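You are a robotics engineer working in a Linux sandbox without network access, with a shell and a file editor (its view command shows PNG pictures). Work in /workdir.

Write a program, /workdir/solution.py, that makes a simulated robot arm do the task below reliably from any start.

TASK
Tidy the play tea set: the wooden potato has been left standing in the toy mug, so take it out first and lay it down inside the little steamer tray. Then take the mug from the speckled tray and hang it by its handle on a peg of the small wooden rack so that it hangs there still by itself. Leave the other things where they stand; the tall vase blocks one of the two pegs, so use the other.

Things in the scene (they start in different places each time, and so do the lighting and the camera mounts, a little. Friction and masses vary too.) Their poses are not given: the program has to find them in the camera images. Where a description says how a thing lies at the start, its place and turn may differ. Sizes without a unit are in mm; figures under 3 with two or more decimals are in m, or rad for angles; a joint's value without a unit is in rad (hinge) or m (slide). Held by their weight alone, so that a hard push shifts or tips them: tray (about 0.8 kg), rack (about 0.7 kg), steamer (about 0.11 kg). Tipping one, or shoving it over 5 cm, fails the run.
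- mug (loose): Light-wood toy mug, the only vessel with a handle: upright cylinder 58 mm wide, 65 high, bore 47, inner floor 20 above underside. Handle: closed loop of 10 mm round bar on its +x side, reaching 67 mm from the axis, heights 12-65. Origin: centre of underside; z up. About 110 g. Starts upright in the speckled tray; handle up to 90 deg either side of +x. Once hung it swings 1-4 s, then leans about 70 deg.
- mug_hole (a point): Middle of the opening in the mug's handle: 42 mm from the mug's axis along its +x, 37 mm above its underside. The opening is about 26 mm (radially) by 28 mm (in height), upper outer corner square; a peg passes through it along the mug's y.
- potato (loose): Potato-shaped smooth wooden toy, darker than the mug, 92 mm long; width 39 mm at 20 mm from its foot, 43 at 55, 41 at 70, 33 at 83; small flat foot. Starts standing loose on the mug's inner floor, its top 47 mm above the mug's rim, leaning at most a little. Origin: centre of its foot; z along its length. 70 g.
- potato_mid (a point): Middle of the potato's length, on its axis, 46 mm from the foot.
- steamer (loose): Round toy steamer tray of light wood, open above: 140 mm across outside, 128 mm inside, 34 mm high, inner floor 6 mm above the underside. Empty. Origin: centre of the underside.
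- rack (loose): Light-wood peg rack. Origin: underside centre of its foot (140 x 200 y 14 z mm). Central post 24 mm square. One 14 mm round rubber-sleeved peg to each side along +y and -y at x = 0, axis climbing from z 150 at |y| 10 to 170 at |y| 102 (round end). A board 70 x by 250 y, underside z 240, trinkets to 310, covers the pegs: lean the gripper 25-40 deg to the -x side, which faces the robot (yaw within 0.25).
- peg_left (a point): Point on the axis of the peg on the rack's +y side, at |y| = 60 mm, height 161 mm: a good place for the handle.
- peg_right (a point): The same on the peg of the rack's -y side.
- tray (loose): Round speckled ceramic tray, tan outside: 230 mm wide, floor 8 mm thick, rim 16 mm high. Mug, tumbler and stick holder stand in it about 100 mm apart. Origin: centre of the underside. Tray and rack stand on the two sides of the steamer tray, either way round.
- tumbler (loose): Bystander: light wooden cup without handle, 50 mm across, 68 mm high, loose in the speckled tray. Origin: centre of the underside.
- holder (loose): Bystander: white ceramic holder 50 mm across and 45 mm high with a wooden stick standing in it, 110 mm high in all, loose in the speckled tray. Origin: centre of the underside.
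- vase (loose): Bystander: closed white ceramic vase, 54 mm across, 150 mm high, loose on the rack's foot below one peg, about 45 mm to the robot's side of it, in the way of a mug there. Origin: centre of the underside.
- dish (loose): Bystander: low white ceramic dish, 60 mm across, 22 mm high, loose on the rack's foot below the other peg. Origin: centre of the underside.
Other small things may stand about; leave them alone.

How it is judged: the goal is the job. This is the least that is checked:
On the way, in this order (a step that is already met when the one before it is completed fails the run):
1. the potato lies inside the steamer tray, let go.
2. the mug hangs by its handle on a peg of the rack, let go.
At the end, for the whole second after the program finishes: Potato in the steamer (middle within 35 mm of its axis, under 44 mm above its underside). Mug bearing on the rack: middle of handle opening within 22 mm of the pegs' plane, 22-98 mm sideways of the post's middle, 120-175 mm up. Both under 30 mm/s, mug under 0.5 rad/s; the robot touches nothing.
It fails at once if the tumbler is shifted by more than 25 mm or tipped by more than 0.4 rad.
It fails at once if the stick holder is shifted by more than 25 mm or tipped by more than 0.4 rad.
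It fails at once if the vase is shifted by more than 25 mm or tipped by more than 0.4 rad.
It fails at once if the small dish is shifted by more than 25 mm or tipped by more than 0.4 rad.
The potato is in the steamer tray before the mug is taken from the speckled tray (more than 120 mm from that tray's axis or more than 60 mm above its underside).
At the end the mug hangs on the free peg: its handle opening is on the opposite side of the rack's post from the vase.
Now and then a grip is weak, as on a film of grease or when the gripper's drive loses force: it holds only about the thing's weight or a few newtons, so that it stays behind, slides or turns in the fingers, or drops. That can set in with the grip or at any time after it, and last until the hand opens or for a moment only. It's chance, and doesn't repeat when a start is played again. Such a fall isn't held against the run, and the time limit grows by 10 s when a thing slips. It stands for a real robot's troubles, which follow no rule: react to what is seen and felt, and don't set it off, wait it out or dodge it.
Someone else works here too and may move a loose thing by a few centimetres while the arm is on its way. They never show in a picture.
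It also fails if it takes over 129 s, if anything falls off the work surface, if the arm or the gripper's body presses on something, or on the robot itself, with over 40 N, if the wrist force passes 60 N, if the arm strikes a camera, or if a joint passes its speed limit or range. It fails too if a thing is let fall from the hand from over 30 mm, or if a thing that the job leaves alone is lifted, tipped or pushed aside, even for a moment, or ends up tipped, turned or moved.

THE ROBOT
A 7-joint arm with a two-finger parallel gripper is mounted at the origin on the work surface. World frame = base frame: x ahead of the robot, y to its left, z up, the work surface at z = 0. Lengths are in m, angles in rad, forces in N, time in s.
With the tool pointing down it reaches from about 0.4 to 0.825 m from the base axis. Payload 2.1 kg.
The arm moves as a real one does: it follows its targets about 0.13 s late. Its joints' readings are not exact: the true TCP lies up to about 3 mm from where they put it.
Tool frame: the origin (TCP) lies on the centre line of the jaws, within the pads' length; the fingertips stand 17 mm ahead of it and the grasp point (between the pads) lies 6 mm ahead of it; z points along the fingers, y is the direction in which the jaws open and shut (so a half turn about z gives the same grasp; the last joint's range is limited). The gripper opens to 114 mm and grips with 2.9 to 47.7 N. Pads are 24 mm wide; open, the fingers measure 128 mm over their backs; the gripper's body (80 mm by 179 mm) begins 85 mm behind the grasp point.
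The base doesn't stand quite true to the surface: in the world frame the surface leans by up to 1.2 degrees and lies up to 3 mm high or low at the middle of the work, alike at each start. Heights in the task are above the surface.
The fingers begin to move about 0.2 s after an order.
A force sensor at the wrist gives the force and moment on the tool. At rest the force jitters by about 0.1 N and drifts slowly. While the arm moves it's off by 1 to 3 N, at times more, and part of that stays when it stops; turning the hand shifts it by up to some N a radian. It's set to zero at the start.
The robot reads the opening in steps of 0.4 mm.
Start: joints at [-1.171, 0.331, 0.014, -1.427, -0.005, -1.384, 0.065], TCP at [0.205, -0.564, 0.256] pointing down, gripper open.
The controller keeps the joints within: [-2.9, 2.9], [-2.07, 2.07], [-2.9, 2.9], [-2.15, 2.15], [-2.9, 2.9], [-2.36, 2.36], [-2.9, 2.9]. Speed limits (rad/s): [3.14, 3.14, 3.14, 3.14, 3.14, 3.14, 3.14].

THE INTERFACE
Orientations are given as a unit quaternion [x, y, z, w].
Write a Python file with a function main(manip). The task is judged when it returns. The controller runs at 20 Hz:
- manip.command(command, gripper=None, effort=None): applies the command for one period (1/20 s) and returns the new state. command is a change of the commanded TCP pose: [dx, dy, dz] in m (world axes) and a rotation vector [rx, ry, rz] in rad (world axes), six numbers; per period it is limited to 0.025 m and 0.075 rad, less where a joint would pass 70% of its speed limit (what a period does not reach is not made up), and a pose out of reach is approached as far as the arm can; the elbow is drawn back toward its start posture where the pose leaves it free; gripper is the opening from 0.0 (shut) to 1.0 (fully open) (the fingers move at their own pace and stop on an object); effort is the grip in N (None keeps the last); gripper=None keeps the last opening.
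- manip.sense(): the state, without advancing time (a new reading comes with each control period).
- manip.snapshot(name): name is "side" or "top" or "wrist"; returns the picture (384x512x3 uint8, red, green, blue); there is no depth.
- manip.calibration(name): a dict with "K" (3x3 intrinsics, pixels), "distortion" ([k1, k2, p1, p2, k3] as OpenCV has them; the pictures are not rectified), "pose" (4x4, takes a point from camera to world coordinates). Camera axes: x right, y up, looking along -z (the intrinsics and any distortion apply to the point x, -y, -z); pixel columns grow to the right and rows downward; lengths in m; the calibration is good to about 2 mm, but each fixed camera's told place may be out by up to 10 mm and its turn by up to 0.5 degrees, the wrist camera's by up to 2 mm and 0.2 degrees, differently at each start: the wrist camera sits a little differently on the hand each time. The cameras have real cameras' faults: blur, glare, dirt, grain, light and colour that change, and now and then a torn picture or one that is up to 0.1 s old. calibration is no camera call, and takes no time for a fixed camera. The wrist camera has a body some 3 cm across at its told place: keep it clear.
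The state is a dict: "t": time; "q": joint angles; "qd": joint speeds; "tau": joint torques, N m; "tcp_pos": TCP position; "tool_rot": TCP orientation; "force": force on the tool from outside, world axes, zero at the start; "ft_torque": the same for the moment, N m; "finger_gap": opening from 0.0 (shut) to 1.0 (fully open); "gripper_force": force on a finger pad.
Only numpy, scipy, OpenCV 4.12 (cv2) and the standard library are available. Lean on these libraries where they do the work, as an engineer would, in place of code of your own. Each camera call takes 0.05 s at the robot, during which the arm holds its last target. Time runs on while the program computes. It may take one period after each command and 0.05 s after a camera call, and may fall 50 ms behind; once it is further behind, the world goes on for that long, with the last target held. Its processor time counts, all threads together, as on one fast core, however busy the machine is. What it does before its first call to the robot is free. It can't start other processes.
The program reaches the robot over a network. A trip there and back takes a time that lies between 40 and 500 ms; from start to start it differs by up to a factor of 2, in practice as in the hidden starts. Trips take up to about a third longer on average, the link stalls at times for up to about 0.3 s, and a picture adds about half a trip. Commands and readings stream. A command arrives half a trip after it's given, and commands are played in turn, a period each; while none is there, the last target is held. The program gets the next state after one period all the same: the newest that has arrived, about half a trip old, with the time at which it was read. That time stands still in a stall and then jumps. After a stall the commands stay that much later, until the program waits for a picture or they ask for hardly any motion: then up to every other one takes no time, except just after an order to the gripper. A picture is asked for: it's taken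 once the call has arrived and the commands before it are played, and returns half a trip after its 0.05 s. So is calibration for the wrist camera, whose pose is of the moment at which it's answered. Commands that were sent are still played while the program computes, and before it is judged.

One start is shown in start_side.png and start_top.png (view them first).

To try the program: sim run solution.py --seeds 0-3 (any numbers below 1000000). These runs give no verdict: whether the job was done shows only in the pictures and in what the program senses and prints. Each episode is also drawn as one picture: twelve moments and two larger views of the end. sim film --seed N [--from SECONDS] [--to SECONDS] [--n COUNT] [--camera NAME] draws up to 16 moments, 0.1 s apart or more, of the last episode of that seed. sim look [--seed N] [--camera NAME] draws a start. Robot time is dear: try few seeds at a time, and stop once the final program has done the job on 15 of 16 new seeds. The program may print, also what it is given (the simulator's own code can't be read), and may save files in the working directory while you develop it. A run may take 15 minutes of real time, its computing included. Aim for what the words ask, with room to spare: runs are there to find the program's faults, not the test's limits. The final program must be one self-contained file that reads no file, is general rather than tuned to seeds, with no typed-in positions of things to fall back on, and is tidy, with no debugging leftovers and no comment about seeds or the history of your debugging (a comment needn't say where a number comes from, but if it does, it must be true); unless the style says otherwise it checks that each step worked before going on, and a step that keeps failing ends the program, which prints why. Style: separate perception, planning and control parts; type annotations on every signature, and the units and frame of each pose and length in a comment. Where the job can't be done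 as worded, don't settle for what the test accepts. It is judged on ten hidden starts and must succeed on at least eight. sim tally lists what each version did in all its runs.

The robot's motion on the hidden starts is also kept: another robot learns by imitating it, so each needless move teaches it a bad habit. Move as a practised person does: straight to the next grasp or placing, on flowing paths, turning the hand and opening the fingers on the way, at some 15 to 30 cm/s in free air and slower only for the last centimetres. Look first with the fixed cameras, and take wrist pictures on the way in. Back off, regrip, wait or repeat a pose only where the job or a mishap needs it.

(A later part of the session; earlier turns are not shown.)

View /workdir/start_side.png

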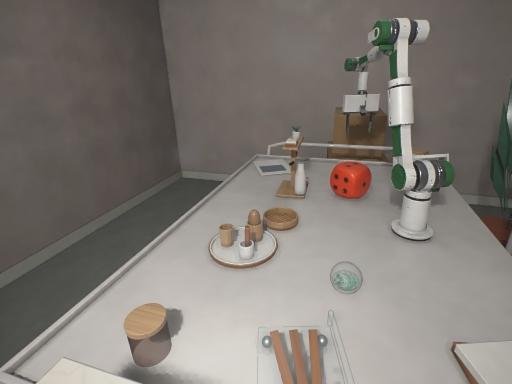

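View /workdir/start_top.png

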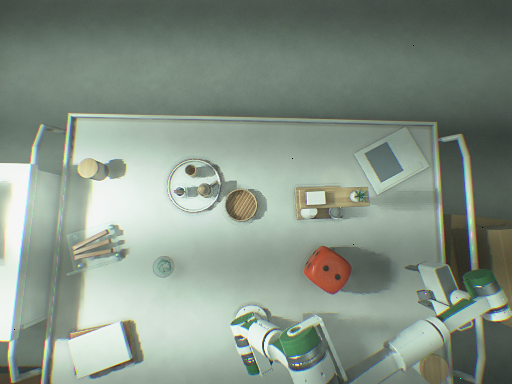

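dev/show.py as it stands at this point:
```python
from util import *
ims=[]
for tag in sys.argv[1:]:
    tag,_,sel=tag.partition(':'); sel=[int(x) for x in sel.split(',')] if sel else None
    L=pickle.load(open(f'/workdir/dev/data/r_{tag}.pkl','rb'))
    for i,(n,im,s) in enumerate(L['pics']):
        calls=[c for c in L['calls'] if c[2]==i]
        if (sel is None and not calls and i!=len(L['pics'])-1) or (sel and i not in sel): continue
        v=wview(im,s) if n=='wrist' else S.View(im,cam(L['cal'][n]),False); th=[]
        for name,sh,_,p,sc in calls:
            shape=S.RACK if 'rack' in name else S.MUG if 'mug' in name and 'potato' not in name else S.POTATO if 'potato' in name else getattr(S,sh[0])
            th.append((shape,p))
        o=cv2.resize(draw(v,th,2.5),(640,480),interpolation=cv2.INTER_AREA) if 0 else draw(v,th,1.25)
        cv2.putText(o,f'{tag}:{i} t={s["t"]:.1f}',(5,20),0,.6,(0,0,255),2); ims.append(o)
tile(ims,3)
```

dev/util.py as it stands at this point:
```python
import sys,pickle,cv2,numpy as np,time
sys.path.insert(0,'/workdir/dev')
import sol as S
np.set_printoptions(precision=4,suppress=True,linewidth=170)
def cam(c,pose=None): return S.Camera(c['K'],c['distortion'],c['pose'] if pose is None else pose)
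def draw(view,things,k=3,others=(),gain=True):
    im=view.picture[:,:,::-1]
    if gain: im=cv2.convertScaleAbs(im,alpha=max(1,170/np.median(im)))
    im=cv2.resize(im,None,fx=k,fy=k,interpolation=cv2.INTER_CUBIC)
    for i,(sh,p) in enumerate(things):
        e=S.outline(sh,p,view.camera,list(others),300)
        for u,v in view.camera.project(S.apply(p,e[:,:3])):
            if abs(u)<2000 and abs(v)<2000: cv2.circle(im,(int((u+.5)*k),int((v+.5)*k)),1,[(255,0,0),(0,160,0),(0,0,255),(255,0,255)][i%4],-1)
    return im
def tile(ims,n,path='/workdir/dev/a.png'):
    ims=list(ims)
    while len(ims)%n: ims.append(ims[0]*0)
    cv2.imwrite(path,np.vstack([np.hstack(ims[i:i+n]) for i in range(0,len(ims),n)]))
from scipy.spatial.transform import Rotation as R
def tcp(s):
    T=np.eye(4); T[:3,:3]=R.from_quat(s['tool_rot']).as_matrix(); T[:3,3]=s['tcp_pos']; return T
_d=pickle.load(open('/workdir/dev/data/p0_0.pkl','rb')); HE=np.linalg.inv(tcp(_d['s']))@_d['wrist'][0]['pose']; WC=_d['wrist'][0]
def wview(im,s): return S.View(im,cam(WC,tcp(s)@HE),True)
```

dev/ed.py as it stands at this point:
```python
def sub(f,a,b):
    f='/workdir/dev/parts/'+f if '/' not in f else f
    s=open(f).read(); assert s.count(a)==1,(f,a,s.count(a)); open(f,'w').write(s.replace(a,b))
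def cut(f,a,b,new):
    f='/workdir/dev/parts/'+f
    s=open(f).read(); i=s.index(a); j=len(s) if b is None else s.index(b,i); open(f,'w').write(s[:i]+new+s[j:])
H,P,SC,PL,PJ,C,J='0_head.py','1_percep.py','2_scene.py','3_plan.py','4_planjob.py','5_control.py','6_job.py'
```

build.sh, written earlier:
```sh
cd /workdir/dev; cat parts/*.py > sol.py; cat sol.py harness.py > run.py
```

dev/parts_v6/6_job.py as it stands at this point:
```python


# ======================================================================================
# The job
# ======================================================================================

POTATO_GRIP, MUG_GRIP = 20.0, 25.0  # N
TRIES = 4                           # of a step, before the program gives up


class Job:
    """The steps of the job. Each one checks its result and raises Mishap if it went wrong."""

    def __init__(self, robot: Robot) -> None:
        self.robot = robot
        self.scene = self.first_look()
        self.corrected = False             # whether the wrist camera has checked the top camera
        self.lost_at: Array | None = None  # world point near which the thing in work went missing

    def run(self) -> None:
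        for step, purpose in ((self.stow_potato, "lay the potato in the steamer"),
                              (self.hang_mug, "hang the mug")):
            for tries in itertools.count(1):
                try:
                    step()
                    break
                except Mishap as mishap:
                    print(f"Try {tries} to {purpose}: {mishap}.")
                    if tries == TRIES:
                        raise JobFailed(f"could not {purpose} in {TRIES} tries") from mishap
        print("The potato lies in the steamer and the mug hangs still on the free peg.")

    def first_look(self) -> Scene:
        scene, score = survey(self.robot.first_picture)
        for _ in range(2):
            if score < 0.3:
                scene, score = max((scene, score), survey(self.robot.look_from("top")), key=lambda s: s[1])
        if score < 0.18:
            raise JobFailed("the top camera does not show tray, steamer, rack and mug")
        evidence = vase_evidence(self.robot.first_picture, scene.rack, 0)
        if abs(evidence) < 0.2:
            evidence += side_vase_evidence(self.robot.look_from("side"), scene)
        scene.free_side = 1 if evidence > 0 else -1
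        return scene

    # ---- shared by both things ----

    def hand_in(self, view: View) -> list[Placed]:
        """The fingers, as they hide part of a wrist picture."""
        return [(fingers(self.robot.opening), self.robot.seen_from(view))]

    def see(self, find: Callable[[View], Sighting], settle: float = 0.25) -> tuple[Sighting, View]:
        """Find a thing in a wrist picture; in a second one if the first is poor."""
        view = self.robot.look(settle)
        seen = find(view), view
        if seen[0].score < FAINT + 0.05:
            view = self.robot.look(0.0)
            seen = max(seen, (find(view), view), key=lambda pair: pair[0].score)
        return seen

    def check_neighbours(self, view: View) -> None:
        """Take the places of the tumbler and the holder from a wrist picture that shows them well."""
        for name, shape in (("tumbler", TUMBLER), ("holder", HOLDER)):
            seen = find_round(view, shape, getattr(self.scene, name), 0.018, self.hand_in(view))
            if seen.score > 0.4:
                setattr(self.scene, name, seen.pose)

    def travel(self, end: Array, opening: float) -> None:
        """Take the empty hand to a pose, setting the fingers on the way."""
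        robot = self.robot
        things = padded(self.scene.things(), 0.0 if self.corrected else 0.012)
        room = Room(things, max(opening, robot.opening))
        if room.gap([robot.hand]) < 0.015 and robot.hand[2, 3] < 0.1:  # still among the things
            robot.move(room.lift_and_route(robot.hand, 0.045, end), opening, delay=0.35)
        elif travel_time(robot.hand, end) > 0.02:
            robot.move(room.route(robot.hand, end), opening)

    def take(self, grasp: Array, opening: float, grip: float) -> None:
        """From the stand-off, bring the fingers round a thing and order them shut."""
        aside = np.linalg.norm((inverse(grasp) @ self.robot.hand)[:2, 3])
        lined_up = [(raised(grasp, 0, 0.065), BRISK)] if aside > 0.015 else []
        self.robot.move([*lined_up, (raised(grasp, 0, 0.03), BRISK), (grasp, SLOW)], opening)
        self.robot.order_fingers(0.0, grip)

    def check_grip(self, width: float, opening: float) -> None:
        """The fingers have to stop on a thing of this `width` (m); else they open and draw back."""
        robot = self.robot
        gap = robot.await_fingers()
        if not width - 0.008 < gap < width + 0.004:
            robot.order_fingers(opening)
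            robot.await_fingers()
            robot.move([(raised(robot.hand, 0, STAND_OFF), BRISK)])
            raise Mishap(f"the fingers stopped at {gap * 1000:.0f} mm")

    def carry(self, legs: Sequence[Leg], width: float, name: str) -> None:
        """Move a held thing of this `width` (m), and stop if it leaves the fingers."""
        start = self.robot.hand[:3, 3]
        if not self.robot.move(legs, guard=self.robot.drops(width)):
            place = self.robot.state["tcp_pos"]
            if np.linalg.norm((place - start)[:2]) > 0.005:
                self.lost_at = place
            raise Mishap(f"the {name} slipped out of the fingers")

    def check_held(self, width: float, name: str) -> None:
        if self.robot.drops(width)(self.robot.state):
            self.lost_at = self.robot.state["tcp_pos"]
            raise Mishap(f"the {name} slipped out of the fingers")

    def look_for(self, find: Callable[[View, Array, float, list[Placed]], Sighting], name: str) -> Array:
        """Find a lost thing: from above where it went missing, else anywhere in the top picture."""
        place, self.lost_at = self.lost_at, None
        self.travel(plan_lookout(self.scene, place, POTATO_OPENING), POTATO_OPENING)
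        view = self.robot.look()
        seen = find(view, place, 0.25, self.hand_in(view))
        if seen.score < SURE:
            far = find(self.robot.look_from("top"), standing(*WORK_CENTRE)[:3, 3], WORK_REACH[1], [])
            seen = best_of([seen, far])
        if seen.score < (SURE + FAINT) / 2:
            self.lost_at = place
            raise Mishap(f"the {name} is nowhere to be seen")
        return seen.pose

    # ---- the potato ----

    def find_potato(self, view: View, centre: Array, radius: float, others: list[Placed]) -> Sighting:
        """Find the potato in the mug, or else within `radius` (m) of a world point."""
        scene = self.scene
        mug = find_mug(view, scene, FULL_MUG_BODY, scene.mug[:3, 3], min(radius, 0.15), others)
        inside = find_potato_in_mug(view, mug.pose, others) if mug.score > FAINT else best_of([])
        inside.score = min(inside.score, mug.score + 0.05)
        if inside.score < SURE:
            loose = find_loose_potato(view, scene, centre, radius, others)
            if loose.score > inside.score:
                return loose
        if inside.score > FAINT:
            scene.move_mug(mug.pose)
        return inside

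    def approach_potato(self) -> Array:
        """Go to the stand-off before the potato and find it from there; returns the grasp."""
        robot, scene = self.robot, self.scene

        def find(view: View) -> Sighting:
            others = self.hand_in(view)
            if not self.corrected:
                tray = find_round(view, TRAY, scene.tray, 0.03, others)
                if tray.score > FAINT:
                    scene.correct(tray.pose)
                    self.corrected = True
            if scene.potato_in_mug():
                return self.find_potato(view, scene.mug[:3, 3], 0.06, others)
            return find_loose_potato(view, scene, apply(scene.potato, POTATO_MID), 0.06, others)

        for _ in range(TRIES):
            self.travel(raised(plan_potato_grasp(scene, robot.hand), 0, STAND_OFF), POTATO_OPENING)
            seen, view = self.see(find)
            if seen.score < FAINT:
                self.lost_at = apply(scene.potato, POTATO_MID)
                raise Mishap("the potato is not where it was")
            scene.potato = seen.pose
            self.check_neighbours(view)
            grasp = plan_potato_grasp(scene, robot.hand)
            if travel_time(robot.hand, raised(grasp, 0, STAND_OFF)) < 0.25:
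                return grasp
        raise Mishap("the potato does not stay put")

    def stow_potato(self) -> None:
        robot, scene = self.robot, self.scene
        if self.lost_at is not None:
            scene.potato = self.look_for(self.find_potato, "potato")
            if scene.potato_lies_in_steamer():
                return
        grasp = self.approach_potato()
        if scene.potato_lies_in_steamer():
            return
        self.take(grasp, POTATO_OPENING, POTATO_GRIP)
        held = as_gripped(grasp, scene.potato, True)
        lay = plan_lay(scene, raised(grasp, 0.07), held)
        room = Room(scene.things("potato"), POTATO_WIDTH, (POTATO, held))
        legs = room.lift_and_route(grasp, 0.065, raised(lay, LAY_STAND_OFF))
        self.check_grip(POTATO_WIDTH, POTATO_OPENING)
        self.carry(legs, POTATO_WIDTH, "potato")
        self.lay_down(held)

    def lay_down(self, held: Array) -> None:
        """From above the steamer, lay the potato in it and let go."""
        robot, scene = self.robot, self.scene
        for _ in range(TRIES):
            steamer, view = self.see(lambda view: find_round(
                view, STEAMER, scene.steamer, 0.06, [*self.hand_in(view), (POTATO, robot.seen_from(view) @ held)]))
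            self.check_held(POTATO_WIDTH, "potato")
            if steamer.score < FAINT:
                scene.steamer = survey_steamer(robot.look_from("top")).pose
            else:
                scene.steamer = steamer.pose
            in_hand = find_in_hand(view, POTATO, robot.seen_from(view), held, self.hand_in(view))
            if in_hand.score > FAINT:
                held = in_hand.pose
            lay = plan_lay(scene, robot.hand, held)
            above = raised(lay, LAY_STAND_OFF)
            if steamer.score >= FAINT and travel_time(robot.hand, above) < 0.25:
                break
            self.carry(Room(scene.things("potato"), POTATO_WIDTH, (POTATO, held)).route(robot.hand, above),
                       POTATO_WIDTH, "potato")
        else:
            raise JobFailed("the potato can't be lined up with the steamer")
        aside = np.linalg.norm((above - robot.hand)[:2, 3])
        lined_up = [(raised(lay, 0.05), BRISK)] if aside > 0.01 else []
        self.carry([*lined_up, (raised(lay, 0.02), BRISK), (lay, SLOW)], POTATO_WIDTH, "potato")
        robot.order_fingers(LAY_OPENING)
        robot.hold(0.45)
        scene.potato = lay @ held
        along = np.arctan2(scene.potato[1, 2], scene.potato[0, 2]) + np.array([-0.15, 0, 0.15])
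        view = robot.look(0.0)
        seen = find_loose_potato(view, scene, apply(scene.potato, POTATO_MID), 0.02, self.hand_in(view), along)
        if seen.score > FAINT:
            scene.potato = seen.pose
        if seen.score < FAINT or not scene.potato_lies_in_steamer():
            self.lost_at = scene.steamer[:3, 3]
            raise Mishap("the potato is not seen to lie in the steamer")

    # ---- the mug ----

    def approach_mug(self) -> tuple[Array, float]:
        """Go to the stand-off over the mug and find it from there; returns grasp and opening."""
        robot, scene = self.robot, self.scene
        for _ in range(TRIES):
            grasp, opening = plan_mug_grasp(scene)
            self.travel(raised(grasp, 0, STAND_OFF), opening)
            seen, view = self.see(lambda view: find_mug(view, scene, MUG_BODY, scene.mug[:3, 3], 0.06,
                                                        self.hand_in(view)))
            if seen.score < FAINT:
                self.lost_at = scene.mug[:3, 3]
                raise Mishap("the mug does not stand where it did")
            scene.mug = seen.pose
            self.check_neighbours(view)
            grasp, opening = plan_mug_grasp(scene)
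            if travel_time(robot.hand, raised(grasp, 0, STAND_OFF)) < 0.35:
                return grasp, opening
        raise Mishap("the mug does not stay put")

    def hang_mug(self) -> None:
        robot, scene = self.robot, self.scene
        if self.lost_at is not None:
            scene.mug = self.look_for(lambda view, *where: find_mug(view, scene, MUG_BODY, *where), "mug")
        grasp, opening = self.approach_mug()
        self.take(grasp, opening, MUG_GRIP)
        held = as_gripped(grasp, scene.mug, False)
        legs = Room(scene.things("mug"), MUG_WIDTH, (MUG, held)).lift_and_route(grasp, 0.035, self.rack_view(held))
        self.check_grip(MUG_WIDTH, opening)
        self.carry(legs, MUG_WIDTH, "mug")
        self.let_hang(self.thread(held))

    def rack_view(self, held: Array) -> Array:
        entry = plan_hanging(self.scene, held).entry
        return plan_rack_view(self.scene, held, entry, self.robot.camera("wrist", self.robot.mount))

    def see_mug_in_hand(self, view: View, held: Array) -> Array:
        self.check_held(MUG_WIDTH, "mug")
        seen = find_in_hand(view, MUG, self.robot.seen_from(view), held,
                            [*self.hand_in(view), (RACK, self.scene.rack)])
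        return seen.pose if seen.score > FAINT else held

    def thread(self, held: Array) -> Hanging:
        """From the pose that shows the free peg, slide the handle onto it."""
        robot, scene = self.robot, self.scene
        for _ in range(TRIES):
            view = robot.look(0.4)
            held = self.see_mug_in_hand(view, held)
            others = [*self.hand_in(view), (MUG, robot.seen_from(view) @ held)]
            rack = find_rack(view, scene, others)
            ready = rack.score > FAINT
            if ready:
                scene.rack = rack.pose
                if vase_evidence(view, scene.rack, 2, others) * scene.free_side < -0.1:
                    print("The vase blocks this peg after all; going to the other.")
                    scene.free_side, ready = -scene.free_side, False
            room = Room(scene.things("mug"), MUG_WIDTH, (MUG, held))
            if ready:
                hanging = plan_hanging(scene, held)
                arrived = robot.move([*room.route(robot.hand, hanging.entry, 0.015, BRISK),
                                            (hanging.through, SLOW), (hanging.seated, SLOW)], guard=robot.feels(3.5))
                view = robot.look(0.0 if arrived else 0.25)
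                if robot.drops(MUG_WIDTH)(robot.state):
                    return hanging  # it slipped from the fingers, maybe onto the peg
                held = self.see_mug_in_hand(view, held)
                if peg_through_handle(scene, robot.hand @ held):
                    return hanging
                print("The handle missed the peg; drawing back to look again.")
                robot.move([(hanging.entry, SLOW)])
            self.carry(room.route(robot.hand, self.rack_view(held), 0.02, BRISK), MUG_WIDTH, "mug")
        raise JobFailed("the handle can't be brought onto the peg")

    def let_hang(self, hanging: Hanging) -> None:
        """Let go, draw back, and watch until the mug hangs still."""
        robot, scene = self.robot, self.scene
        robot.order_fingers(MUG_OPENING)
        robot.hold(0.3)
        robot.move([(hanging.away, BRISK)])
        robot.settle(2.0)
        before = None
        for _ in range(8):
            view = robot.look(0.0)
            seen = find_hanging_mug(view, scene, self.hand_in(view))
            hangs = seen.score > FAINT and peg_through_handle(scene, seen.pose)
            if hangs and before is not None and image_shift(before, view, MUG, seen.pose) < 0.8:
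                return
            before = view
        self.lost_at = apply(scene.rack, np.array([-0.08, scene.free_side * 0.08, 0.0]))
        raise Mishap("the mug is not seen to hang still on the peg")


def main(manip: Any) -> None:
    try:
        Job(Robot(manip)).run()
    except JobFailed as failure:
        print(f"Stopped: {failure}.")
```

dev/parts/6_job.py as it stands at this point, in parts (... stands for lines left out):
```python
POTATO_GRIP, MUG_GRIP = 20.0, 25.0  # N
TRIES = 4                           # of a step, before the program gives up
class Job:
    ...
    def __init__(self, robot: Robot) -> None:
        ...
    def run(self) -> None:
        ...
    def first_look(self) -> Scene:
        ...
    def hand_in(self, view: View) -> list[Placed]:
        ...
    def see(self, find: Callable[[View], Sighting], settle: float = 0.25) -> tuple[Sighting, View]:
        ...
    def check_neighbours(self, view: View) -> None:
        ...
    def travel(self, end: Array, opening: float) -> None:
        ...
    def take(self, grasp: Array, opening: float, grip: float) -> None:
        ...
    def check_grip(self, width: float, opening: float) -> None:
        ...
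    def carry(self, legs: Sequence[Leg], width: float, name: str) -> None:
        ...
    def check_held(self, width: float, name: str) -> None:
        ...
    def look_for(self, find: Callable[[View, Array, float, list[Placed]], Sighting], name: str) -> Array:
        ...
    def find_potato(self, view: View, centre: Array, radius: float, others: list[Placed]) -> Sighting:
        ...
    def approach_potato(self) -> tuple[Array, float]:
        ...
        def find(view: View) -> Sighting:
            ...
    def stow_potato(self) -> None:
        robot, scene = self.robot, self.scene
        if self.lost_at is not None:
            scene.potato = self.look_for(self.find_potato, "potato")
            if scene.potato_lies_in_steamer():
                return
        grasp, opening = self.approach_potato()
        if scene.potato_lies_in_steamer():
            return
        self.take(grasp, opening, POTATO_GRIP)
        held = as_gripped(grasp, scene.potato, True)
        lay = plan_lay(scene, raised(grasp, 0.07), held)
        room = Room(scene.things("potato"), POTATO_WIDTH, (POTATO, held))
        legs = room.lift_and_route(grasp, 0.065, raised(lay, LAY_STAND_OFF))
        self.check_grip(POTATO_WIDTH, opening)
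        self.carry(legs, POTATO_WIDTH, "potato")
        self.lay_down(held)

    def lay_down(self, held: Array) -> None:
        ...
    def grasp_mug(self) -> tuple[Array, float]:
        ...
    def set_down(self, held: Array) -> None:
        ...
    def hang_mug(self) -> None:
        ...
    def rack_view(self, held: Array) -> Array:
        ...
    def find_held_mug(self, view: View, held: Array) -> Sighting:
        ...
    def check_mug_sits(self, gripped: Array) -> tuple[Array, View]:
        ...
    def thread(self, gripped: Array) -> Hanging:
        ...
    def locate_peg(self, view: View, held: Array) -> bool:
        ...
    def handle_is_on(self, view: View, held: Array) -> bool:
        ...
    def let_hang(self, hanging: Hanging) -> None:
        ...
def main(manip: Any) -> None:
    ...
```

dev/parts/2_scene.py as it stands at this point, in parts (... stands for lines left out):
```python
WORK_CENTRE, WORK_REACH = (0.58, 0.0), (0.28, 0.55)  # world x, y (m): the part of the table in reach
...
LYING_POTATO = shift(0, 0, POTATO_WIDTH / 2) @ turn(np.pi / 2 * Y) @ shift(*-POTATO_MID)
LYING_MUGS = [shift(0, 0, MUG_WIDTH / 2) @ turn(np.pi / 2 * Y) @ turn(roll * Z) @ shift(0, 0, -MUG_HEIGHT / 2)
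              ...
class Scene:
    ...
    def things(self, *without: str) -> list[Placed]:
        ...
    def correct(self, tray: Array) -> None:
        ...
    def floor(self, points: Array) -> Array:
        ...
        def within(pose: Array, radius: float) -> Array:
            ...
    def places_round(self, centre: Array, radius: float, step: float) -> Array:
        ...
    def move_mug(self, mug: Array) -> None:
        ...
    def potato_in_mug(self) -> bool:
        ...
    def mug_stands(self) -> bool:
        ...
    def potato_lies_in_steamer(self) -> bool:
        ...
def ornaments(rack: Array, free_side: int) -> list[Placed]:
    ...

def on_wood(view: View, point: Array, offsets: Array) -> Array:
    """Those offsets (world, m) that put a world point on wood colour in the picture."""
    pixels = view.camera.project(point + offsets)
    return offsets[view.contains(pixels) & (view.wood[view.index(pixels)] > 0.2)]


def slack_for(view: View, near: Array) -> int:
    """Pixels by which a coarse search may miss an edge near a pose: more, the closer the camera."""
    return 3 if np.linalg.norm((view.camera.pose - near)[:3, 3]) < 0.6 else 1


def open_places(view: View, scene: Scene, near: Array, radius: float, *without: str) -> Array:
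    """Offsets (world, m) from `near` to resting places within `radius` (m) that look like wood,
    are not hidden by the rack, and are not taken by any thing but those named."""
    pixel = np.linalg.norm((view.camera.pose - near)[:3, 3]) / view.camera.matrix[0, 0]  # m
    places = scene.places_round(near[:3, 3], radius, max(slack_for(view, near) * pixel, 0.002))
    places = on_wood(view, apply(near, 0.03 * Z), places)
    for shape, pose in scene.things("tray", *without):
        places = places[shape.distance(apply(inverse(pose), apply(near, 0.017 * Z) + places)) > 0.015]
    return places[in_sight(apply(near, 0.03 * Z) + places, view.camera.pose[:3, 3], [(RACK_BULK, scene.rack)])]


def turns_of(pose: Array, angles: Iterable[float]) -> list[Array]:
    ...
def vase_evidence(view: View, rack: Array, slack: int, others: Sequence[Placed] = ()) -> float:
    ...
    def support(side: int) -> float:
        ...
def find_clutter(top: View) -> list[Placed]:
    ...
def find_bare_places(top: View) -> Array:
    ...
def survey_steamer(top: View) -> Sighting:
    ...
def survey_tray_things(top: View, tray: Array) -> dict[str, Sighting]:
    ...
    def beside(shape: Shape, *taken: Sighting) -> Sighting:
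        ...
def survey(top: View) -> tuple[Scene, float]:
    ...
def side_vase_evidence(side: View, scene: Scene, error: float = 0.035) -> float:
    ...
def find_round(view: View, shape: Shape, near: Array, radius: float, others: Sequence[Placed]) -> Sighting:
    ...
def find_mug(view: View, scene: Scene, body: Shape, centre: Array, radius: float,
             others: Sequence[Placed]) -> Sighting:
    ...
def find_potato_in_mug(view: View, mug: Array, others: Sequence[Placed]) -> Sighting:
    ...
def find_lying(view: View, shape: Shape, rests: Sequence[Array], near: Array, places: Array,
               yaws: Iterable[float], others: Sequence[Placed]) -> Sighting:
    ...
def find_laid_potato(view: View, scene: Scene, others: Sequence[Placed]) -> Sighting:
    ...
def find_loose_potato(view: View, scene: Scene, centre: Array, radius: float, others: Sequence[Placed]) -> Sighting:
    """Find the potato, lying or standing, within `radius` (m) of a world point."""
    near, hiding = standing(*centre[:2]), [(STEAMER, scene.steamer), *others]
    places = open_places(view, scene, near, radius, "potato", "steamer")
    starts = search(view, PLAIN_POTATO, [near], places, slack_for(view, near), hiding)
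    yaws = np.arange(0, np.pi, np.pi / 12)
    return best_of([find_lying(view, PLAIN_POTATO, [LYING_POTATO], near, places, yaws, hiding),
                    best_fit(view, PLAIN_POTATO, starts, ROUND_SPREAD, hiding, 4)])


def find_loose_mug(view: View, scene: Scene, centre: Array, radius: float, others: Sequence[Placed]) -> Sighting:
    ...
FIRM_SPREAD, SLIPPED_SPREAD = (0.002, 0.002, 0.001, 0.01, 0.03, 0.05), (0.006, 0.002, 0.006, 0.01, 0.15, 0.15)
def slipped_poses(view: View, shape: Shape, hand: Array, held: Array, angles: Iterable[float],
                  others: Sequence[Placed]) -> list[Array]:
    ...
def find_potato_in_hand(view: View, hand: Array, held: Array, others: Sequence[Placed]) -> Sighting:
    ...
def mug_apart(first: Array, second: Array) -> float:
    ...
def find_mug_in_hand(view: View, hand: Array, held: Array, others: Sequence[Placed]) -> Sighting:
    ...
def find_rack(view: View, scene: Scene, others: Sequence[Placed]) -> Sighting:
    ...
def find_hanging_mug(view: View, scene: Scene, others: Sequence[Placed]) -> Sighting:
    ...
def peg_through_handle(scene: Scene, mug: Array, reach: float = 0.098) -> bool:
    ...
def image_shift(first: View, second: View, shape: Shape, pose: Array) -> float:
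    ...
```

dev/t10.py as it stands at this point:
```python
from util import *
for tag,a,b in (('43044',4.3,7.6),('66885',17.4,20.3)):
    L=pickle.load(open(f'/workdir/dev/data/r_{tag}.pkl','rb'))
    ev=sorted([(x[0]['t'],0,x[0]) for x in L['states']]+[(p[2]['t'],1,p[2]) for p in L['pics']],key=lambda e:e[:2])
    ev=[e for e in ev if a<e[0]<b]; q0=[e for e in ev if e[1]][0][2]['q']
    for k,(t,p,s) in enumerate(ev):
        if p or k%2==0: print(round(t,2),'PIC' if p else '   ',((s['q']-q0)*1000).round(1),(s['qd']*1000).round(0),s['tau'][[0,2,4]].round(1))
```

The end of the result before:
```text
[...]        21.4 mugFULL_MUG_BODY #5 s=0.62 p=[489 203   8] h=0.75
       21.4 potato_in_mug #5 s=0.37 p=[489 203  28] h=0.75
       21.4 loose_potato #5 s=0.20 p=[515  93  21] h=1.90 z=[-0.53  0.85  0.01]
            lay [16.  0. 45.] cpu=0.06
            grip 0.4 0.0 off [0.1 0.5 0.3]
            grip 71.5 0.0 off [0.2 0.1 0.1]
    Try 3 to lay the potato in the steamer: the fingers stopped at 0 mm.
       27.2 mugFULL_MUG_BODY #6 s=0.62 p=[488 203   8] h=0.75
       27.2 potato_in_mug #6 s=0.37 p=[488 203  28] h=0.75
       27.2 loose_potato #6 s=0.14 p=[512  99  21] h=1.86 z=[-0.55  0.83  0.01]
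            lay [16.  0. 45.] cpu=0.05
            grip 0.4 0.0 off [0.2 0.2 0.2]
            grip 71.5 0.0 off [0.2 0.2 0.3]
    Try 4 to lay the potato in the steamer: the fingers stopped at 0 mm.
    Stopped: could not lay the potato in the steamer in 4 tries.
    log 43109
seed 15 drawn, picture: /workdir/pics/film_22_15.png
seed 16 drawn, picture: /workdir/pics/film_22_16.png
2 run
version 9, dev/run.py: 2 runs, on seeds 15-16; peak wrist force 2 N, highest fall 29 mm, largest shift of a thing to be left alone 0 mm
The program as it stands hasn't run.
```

```bash
cd /workdir/dev; python3 show.py 63341:2,3,4,7,14,17 43109:2,3,5
```

View /workdir/dev/a.png

View /workdir/pics/film_22_16.png

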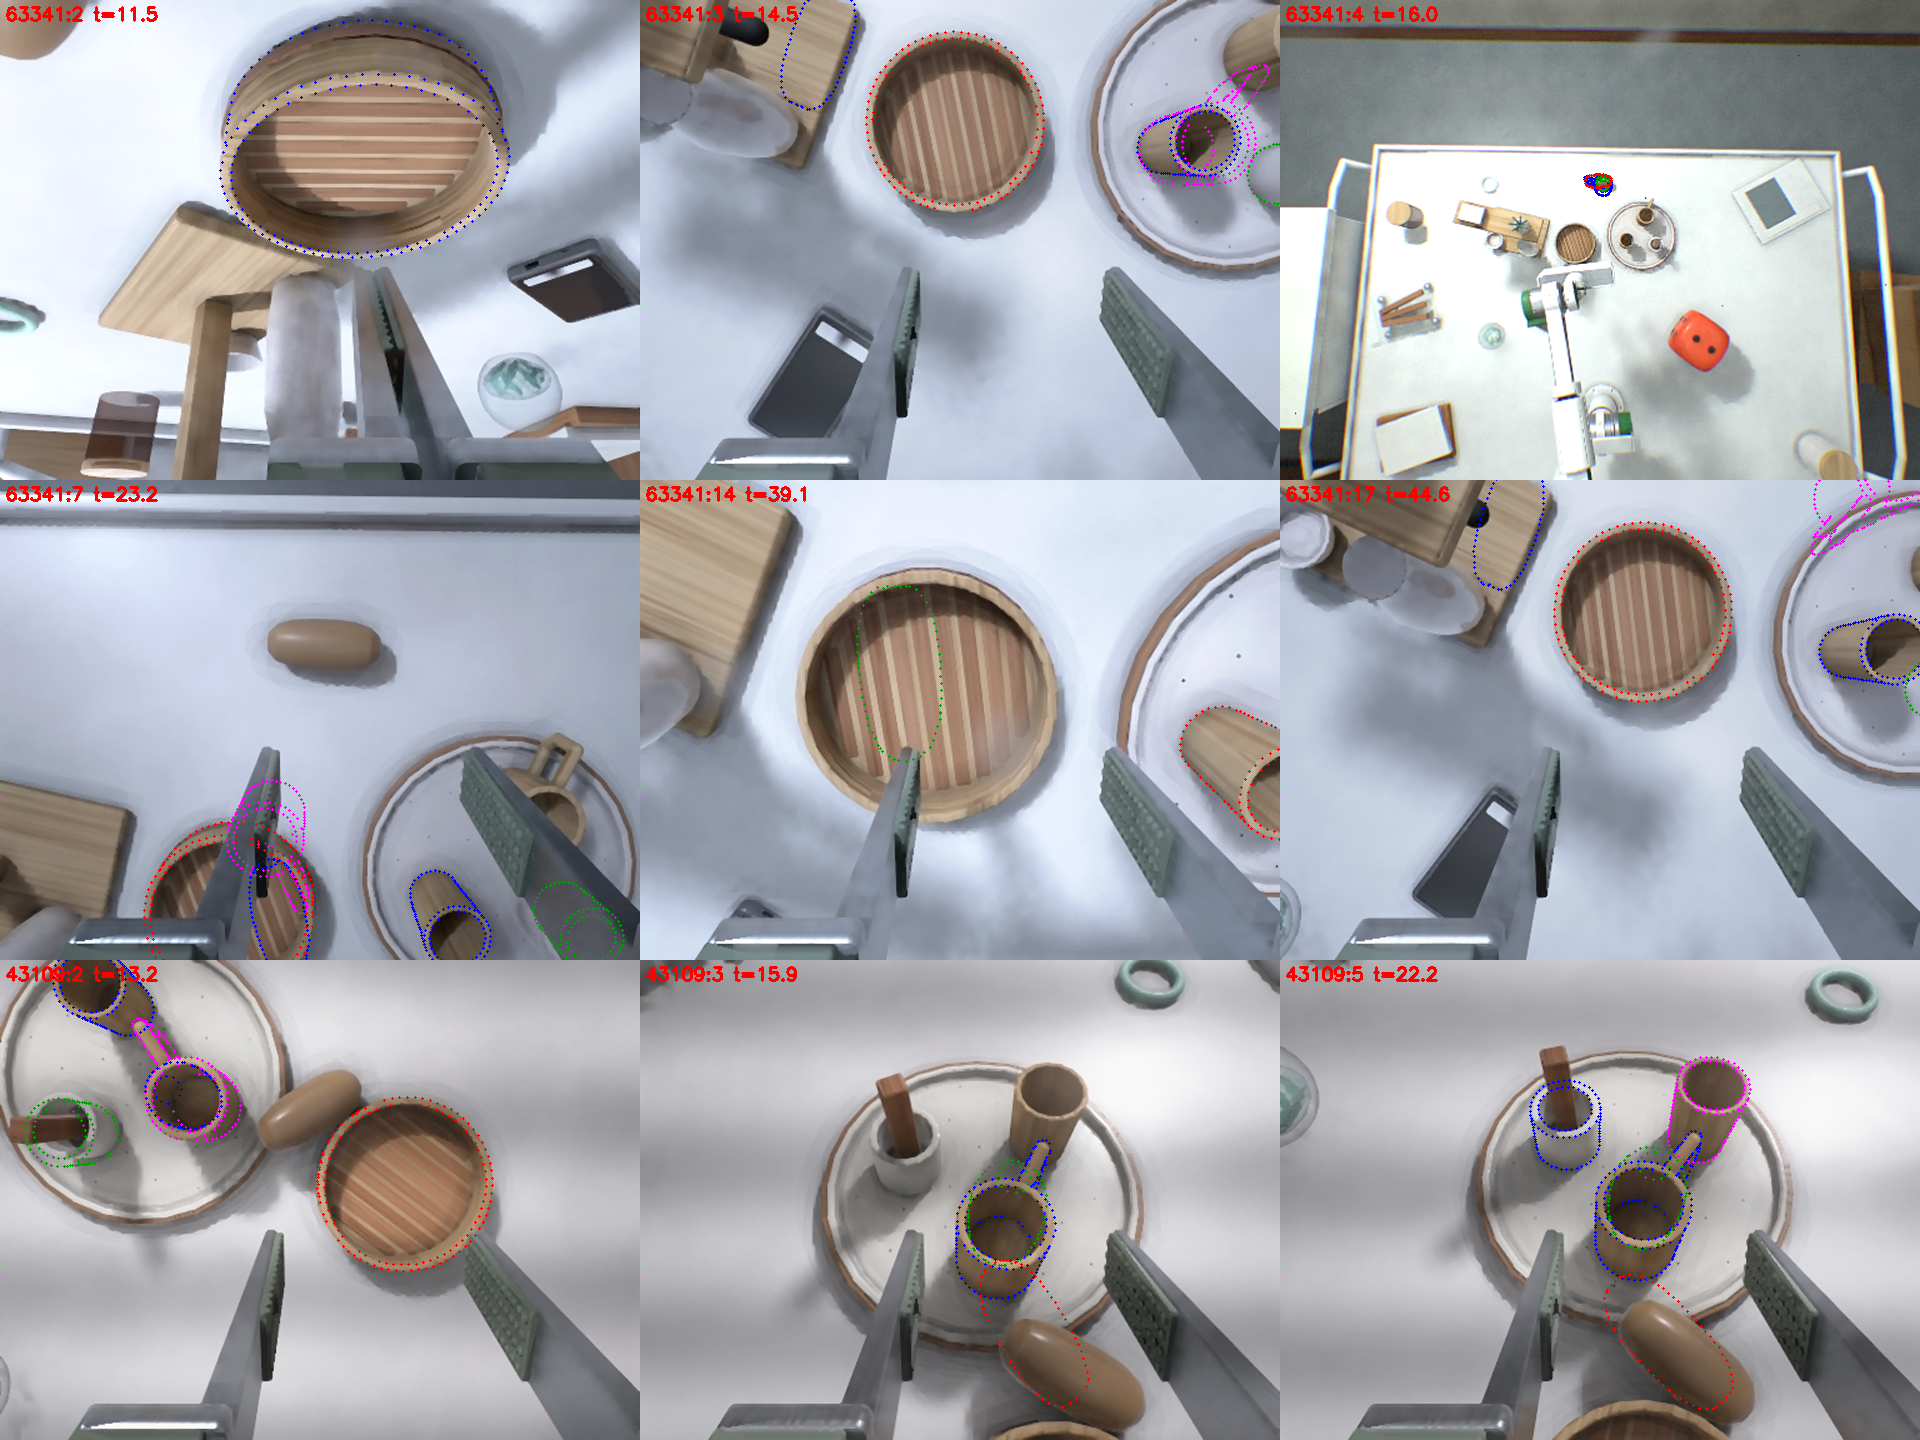

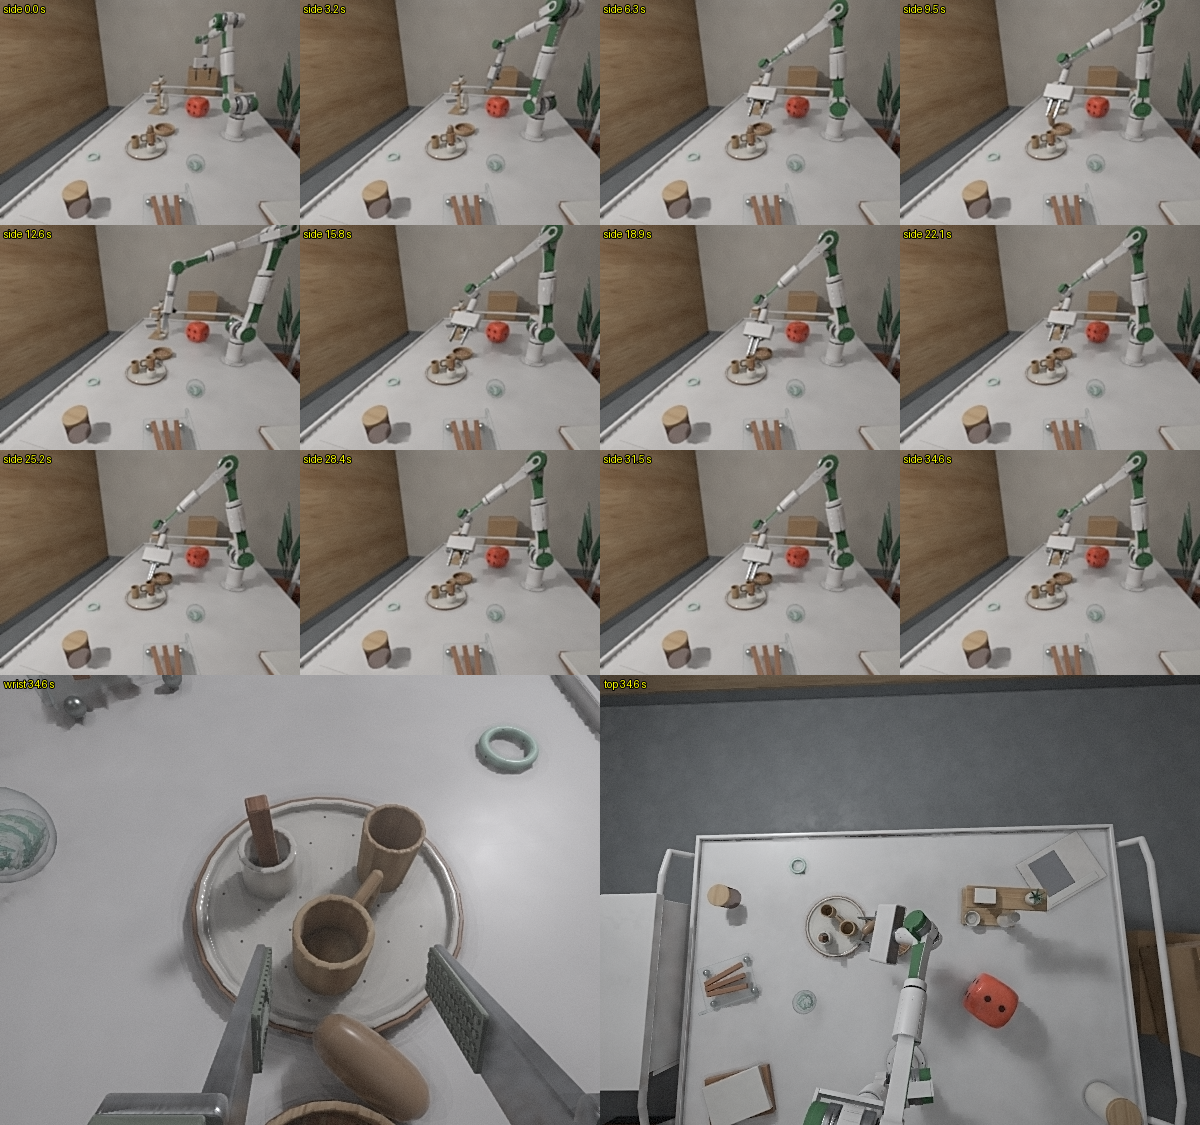

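```bash
cd /workdir/dev; cat > t30.py <<'E'
from util import *
import glob
def dark(v,mug):
    def br(pts): return np.median(v.shades[...,0][v.index(v.camera.project(S.apply(mug,pts)))])
    return br(S.circle(.026,.065)[:,:3])-br(np.vstack([S.circle(r,.065,.002)[:,:3] for r in (.004,.009,.014)]))
F=[];Em=[]
for f in sorted(glob.glob('data/r_*.pkl')):
    L=pickle.load(open(f,'rb')); first=True
    for c in L['calls']:
        n,im,s=L['pics'][c[2]]
        if n!='wrist' or c[4]<.5 or c[3][2,2]<.9: continue
        if c[1]==['FULL_MUG_BODY']: (F if first or f[7:12] in('32278','41073') else Em).append(round(float(dark(wview(im,s),c[3])),2)); first=False
        elif c[1]==['MUG_BODY'] or c[0]=='find_loose_mug': Em.append(round(float(dark(wview(im,s),c[3])),2))
print(sorted(F)); print(sorted(Em))
E
python3 t30.py
```

```text
[-0.02, 0.04, 0.07, 0.12, 0.13, 0.14, 0.16, 0.16, 0.25, 0.32, 0.34, 0.38, 0.41, 0.42, 0.42, 0.46, 0.46, 0.51, 0.51]
[0.54, 0.64, 0.65, 0.66, 0.74, 0.77, 0.83, 0.84, 0.86, 0.87, 0.88, 0.88, 0.9, 0.93, 0.97, 0.98, 0.99, 0.99, 1.06, 1.29]
```

```bash
cd /workdir/dev; python3 - <<'E'
from ed import *
cut(J,"    def look_for(","    def approach_potato",'''    def look_for(self, find: Finder, name: str) -> Array:
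        """Find a lost thing: as new wood in the top picture, or else from above where it went
        missing. The arm hides part of the table, so it moves to one side and the other if need be."""
        robot, place, best = self.robot, self.lost_at, best_of([])
        self.lost_at = None
        robot.settle(0.6)
        for swing in np.sign(place[1]) * np.array([0.0, -0.45, 0.4]):
            top = robot.look_from("top").keep_new_wood(robot.first_picture)
            far = find(top, standing(*WORK_CENTRE)[:3, 3], WORK_REACH[1], [])
            if far.score > FAINT and (swing or np.linalg.norm((far.pose[:3, 3] - place)[:2]) > 0.06):
                return far.pose
            over = apply(turn(swing * Z), place)
            self.travel(plan_lookout(self.scene, over, POTATO_OPENING), POTATO_OPENING)
            view = robot.look()
            self.check_neighbours(view)
            steamer = find_round(view, STEAMER, self.scene.steamer, 0.05, self.hand_in(view))
            if steamer.score > SURE:
                self.scene.steamer = steamer.pose
            best = best_of([best, find(view, over, 0.25, self.hand_in(view))])
            if best.score > SURE:
                break
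        if best.score < FAINT:
            raise JobFailed(f"the {name} is nowhere to be seen")
        return best.pose

    # ---- the potato ----

    def find_full_mug(self, view: View, others: list[Placed]) -> Sighting:
        """Find the mug near where it was, and the potato in it; the sighting is the potato's."""
        mug = find_mug(view, self.scene, FULL_MUG_BODY, self.scene.mug[:3, 3], 0.06, others)
        if mug.score < FAINT:
            return best_of([])
        self.scene.move_mug(mug.pose)
        potato = find_potato_in_mug(view, mug.pose, others)
        return Sighting(potato.pose, min(potato.score, mug.score + 0.05))

    def find_lost_potato(self, view: View, centre: Array, radius: float, others: list[Placed]) -> Sighting:
        """Find the potato within `radius` (m) of a world point. An empty mug looks much like
        a full one, so the mug is tried last, and not at all once it was felt to be empty."""
        loose = find_loose_potato(view, self.scene, centre, radius, others)
        if loose.score > SURE or self.mug_emptied or not is_close(view, self.scene.mug):
            return loose
        inside = self.find_full_mug(view, others)
        return best_of([loose, Sighting(inside.pose, min(inside.score, SURE))])

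''')
sub(J,'''                return self.find_potato(view, scene.mug[:3, 3], 0.06, others)''','''                return self.find_full_mug(view, others)''')
sub(J,"self.look_for(self.find_potato,","self.look_for(self.find_lost_potato,")
sub(J,'''        self.check_grip(POTATO_WIDTH, opening)
        self.carry(legs, POTATO_WIDTH, "potato")
''','''        if not self.has_grip(POTATO_WIDTH, opening):
            if robot.shut_on < 0.01:
                self.mug_emptied, self.lost_at = True, grasp[:3, 3]
            raise Mishap("the fingers missed the potato")
        self.carry(legs, POTATO_WIDTH, "potato")
        self.mug_emptied = True
''')
sub(J,'''        if not self.has_grip(POTATO_WIDTH, opening):
            if robot.shut_on < 0.01:
                self.mug_emptied, self.lost_at = True, grasp[:3, 3]
            raise Mishap("the fingers missed the potato")
''','''        if robot.await_fingers() < 0.01:
            self.mug_emptied, self.lost_at = True, grasp[:3, 3]
        self.check_grip(POTATO_WIDTH, opening)
''')
sub(J,'''        robot = self.robot
        gap = robot.await_fingers()
        if not width''','''        robot, gap = self.robot, self.robot.opening
        if not width''')
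sub(J,'''            self.check_grip(MUG_WIDTH, opening)
            self.set_down''','''            robot.await_fingers()
            self.check_grip(MUG_WIDTH, opening)
            self.set_down''')
sub(J,'''        self.check_grip(MUG_WIDTH, opening)
        self.carry''','''        robot.await_fingers()
        self.check_grip(MUG_WIDTH, opening)
        self.carry''')
sub(J,'''        self.lost_at: Array''','''        self.mug_emptied = False           # whether the potato is known to be out of the mug
        self.lost_at: Array''')
sub(J,'''TRIES = 4                           # of a step, before the program gives up
''','''TRIES = 4                           # of a step, before the program gives up

Finder = Callable[[View, Array, float, list[Placed]], Sighting]  # picture, centre, radius, what hides
''')
cut(SC,"def slack_for","def open_places",'''def is_close(view: View, pose: Array) -> bool:
    """Whether a picture was taken from near a pose, as by the wrist camera."""
    return bool(np.linalg.norm((view.camera.pose - pose)[:3, 3]) < 0.6)


def slack_for(view: View, near: Array) -> int:
    """Pixels by which a coarse search may miss an edge near a pose."""
    return 3 if is_close(view, near) else 1


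''')
sub(SC,'''    starts = search(view, PLAIN_POTATO, [near], places, slack_for(view, near), hiding)
    yaws = np.arange(0, np.pi, np.pi / 12)
    return best_of([find_lying(view, PLAIN_POTATO, [LYING_POTATO], near, places, yaws, hiding),
                    best_fit(view, PLAIN_POTATO, starts, ROUND_SPREAD, hiding, 4)])''','''    shape = PLAIN_POTATO if is_close(view, near) else POTATO
    starts = search(view, shape, [near], places, slack_for(view, near), hiding)
    return best_of([find_lying(view, shape, [LYING_POTATO], near, places, np.arange(0, np.pi, np.pi / 12), hiding),
                    best_fit(view, shape, starts, ROUND_SPREAD, hiding, 4)])''')
E
sh build.sh; cat > t31.py <<'E'
from util import *
for tag,pics in (('63341',(3,4,7,8,10,12,17,18)),('43109',(2,3)),('81723',(3,))):
    L=pickle.load(open(f'data/r_{tag}.pkl','rb')); sc=S.Scene(**L['scene']); sc.correct([c for c in L['calls'] if c[1]==['TRAY']][0][3])
    st=[c for c in L['calls'] if c[1]==['STEAMER']]
    if st: sc.steamer=st[0][3]
    for i in pics:
        n,im,s=L['pics'][i]; v=wview(im,s) if n=='wrist' else S.View(im,cam(L['cal'][n]),False).keep_new_wood(S.View(L['pics'][0][1],cam(L['cal'][n]),False)); t=time.process_time()
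        r=S.find_loose_potato(v,sc,s['tcp_pos']+[.06,0,0] if n=='wrist' else np.array([.58,0,0]),.25 if n=='wrist' else .55,[(S.fingers(.072),tcp(s))] if n=='wrist' else []); print(tag,i,n,round(r.score,2),S.apply(r.pose,S.POTATO_MID),r.pose[:3,2].round(2),round(time.process_time()-t,1))
E
python3 t31.py
```

```text
63341 3 wrist 0.32 [0.5742 0.2194 0.0356] [-0.98  0.21  0.  ] 0.7
63341 4 top 0.73 [0.7574 0.0323 0.0182] [0.08 1.   0.01] 0.2
63341 7 wrist 0.64 [0.7586 0.0331 0.0166] [0.03 1.   0.02] 0.5
63341 8 top 0.21 [0.0585 0.1763 0.0236] [-0.03  1.    0.01] 0.2
63341 10 top 0.73 [0.7574 0.0324 0.0182] [0.08 1.   0.01] 0.3
63341 12 top 0.7 [0.7576 0.0322 0.0182] [0.09 1.   0.01] 0.3
63341 17 wrist 0.35 [0.5686 0.2259 0.0356] [-0.81  0.59  0.01] 0.7
63341 18 top 0.72 [0.7573 0.032  0.0182] [0.09 1.   0.01] 0.3
43109 2 wrist 0.53 [0.4978 0.1233 0.0192] [-0.66  0.75  0.01] 0.7
43109 3 wrist 0.5 [0.4987 0.1178 0.0188] [-0.66  0.75  0.05] 0.6
81723 3 wrist 0.39 [0.5421 0.2908 0.0304] [-0.5   0.87  0.02] 0.7
```

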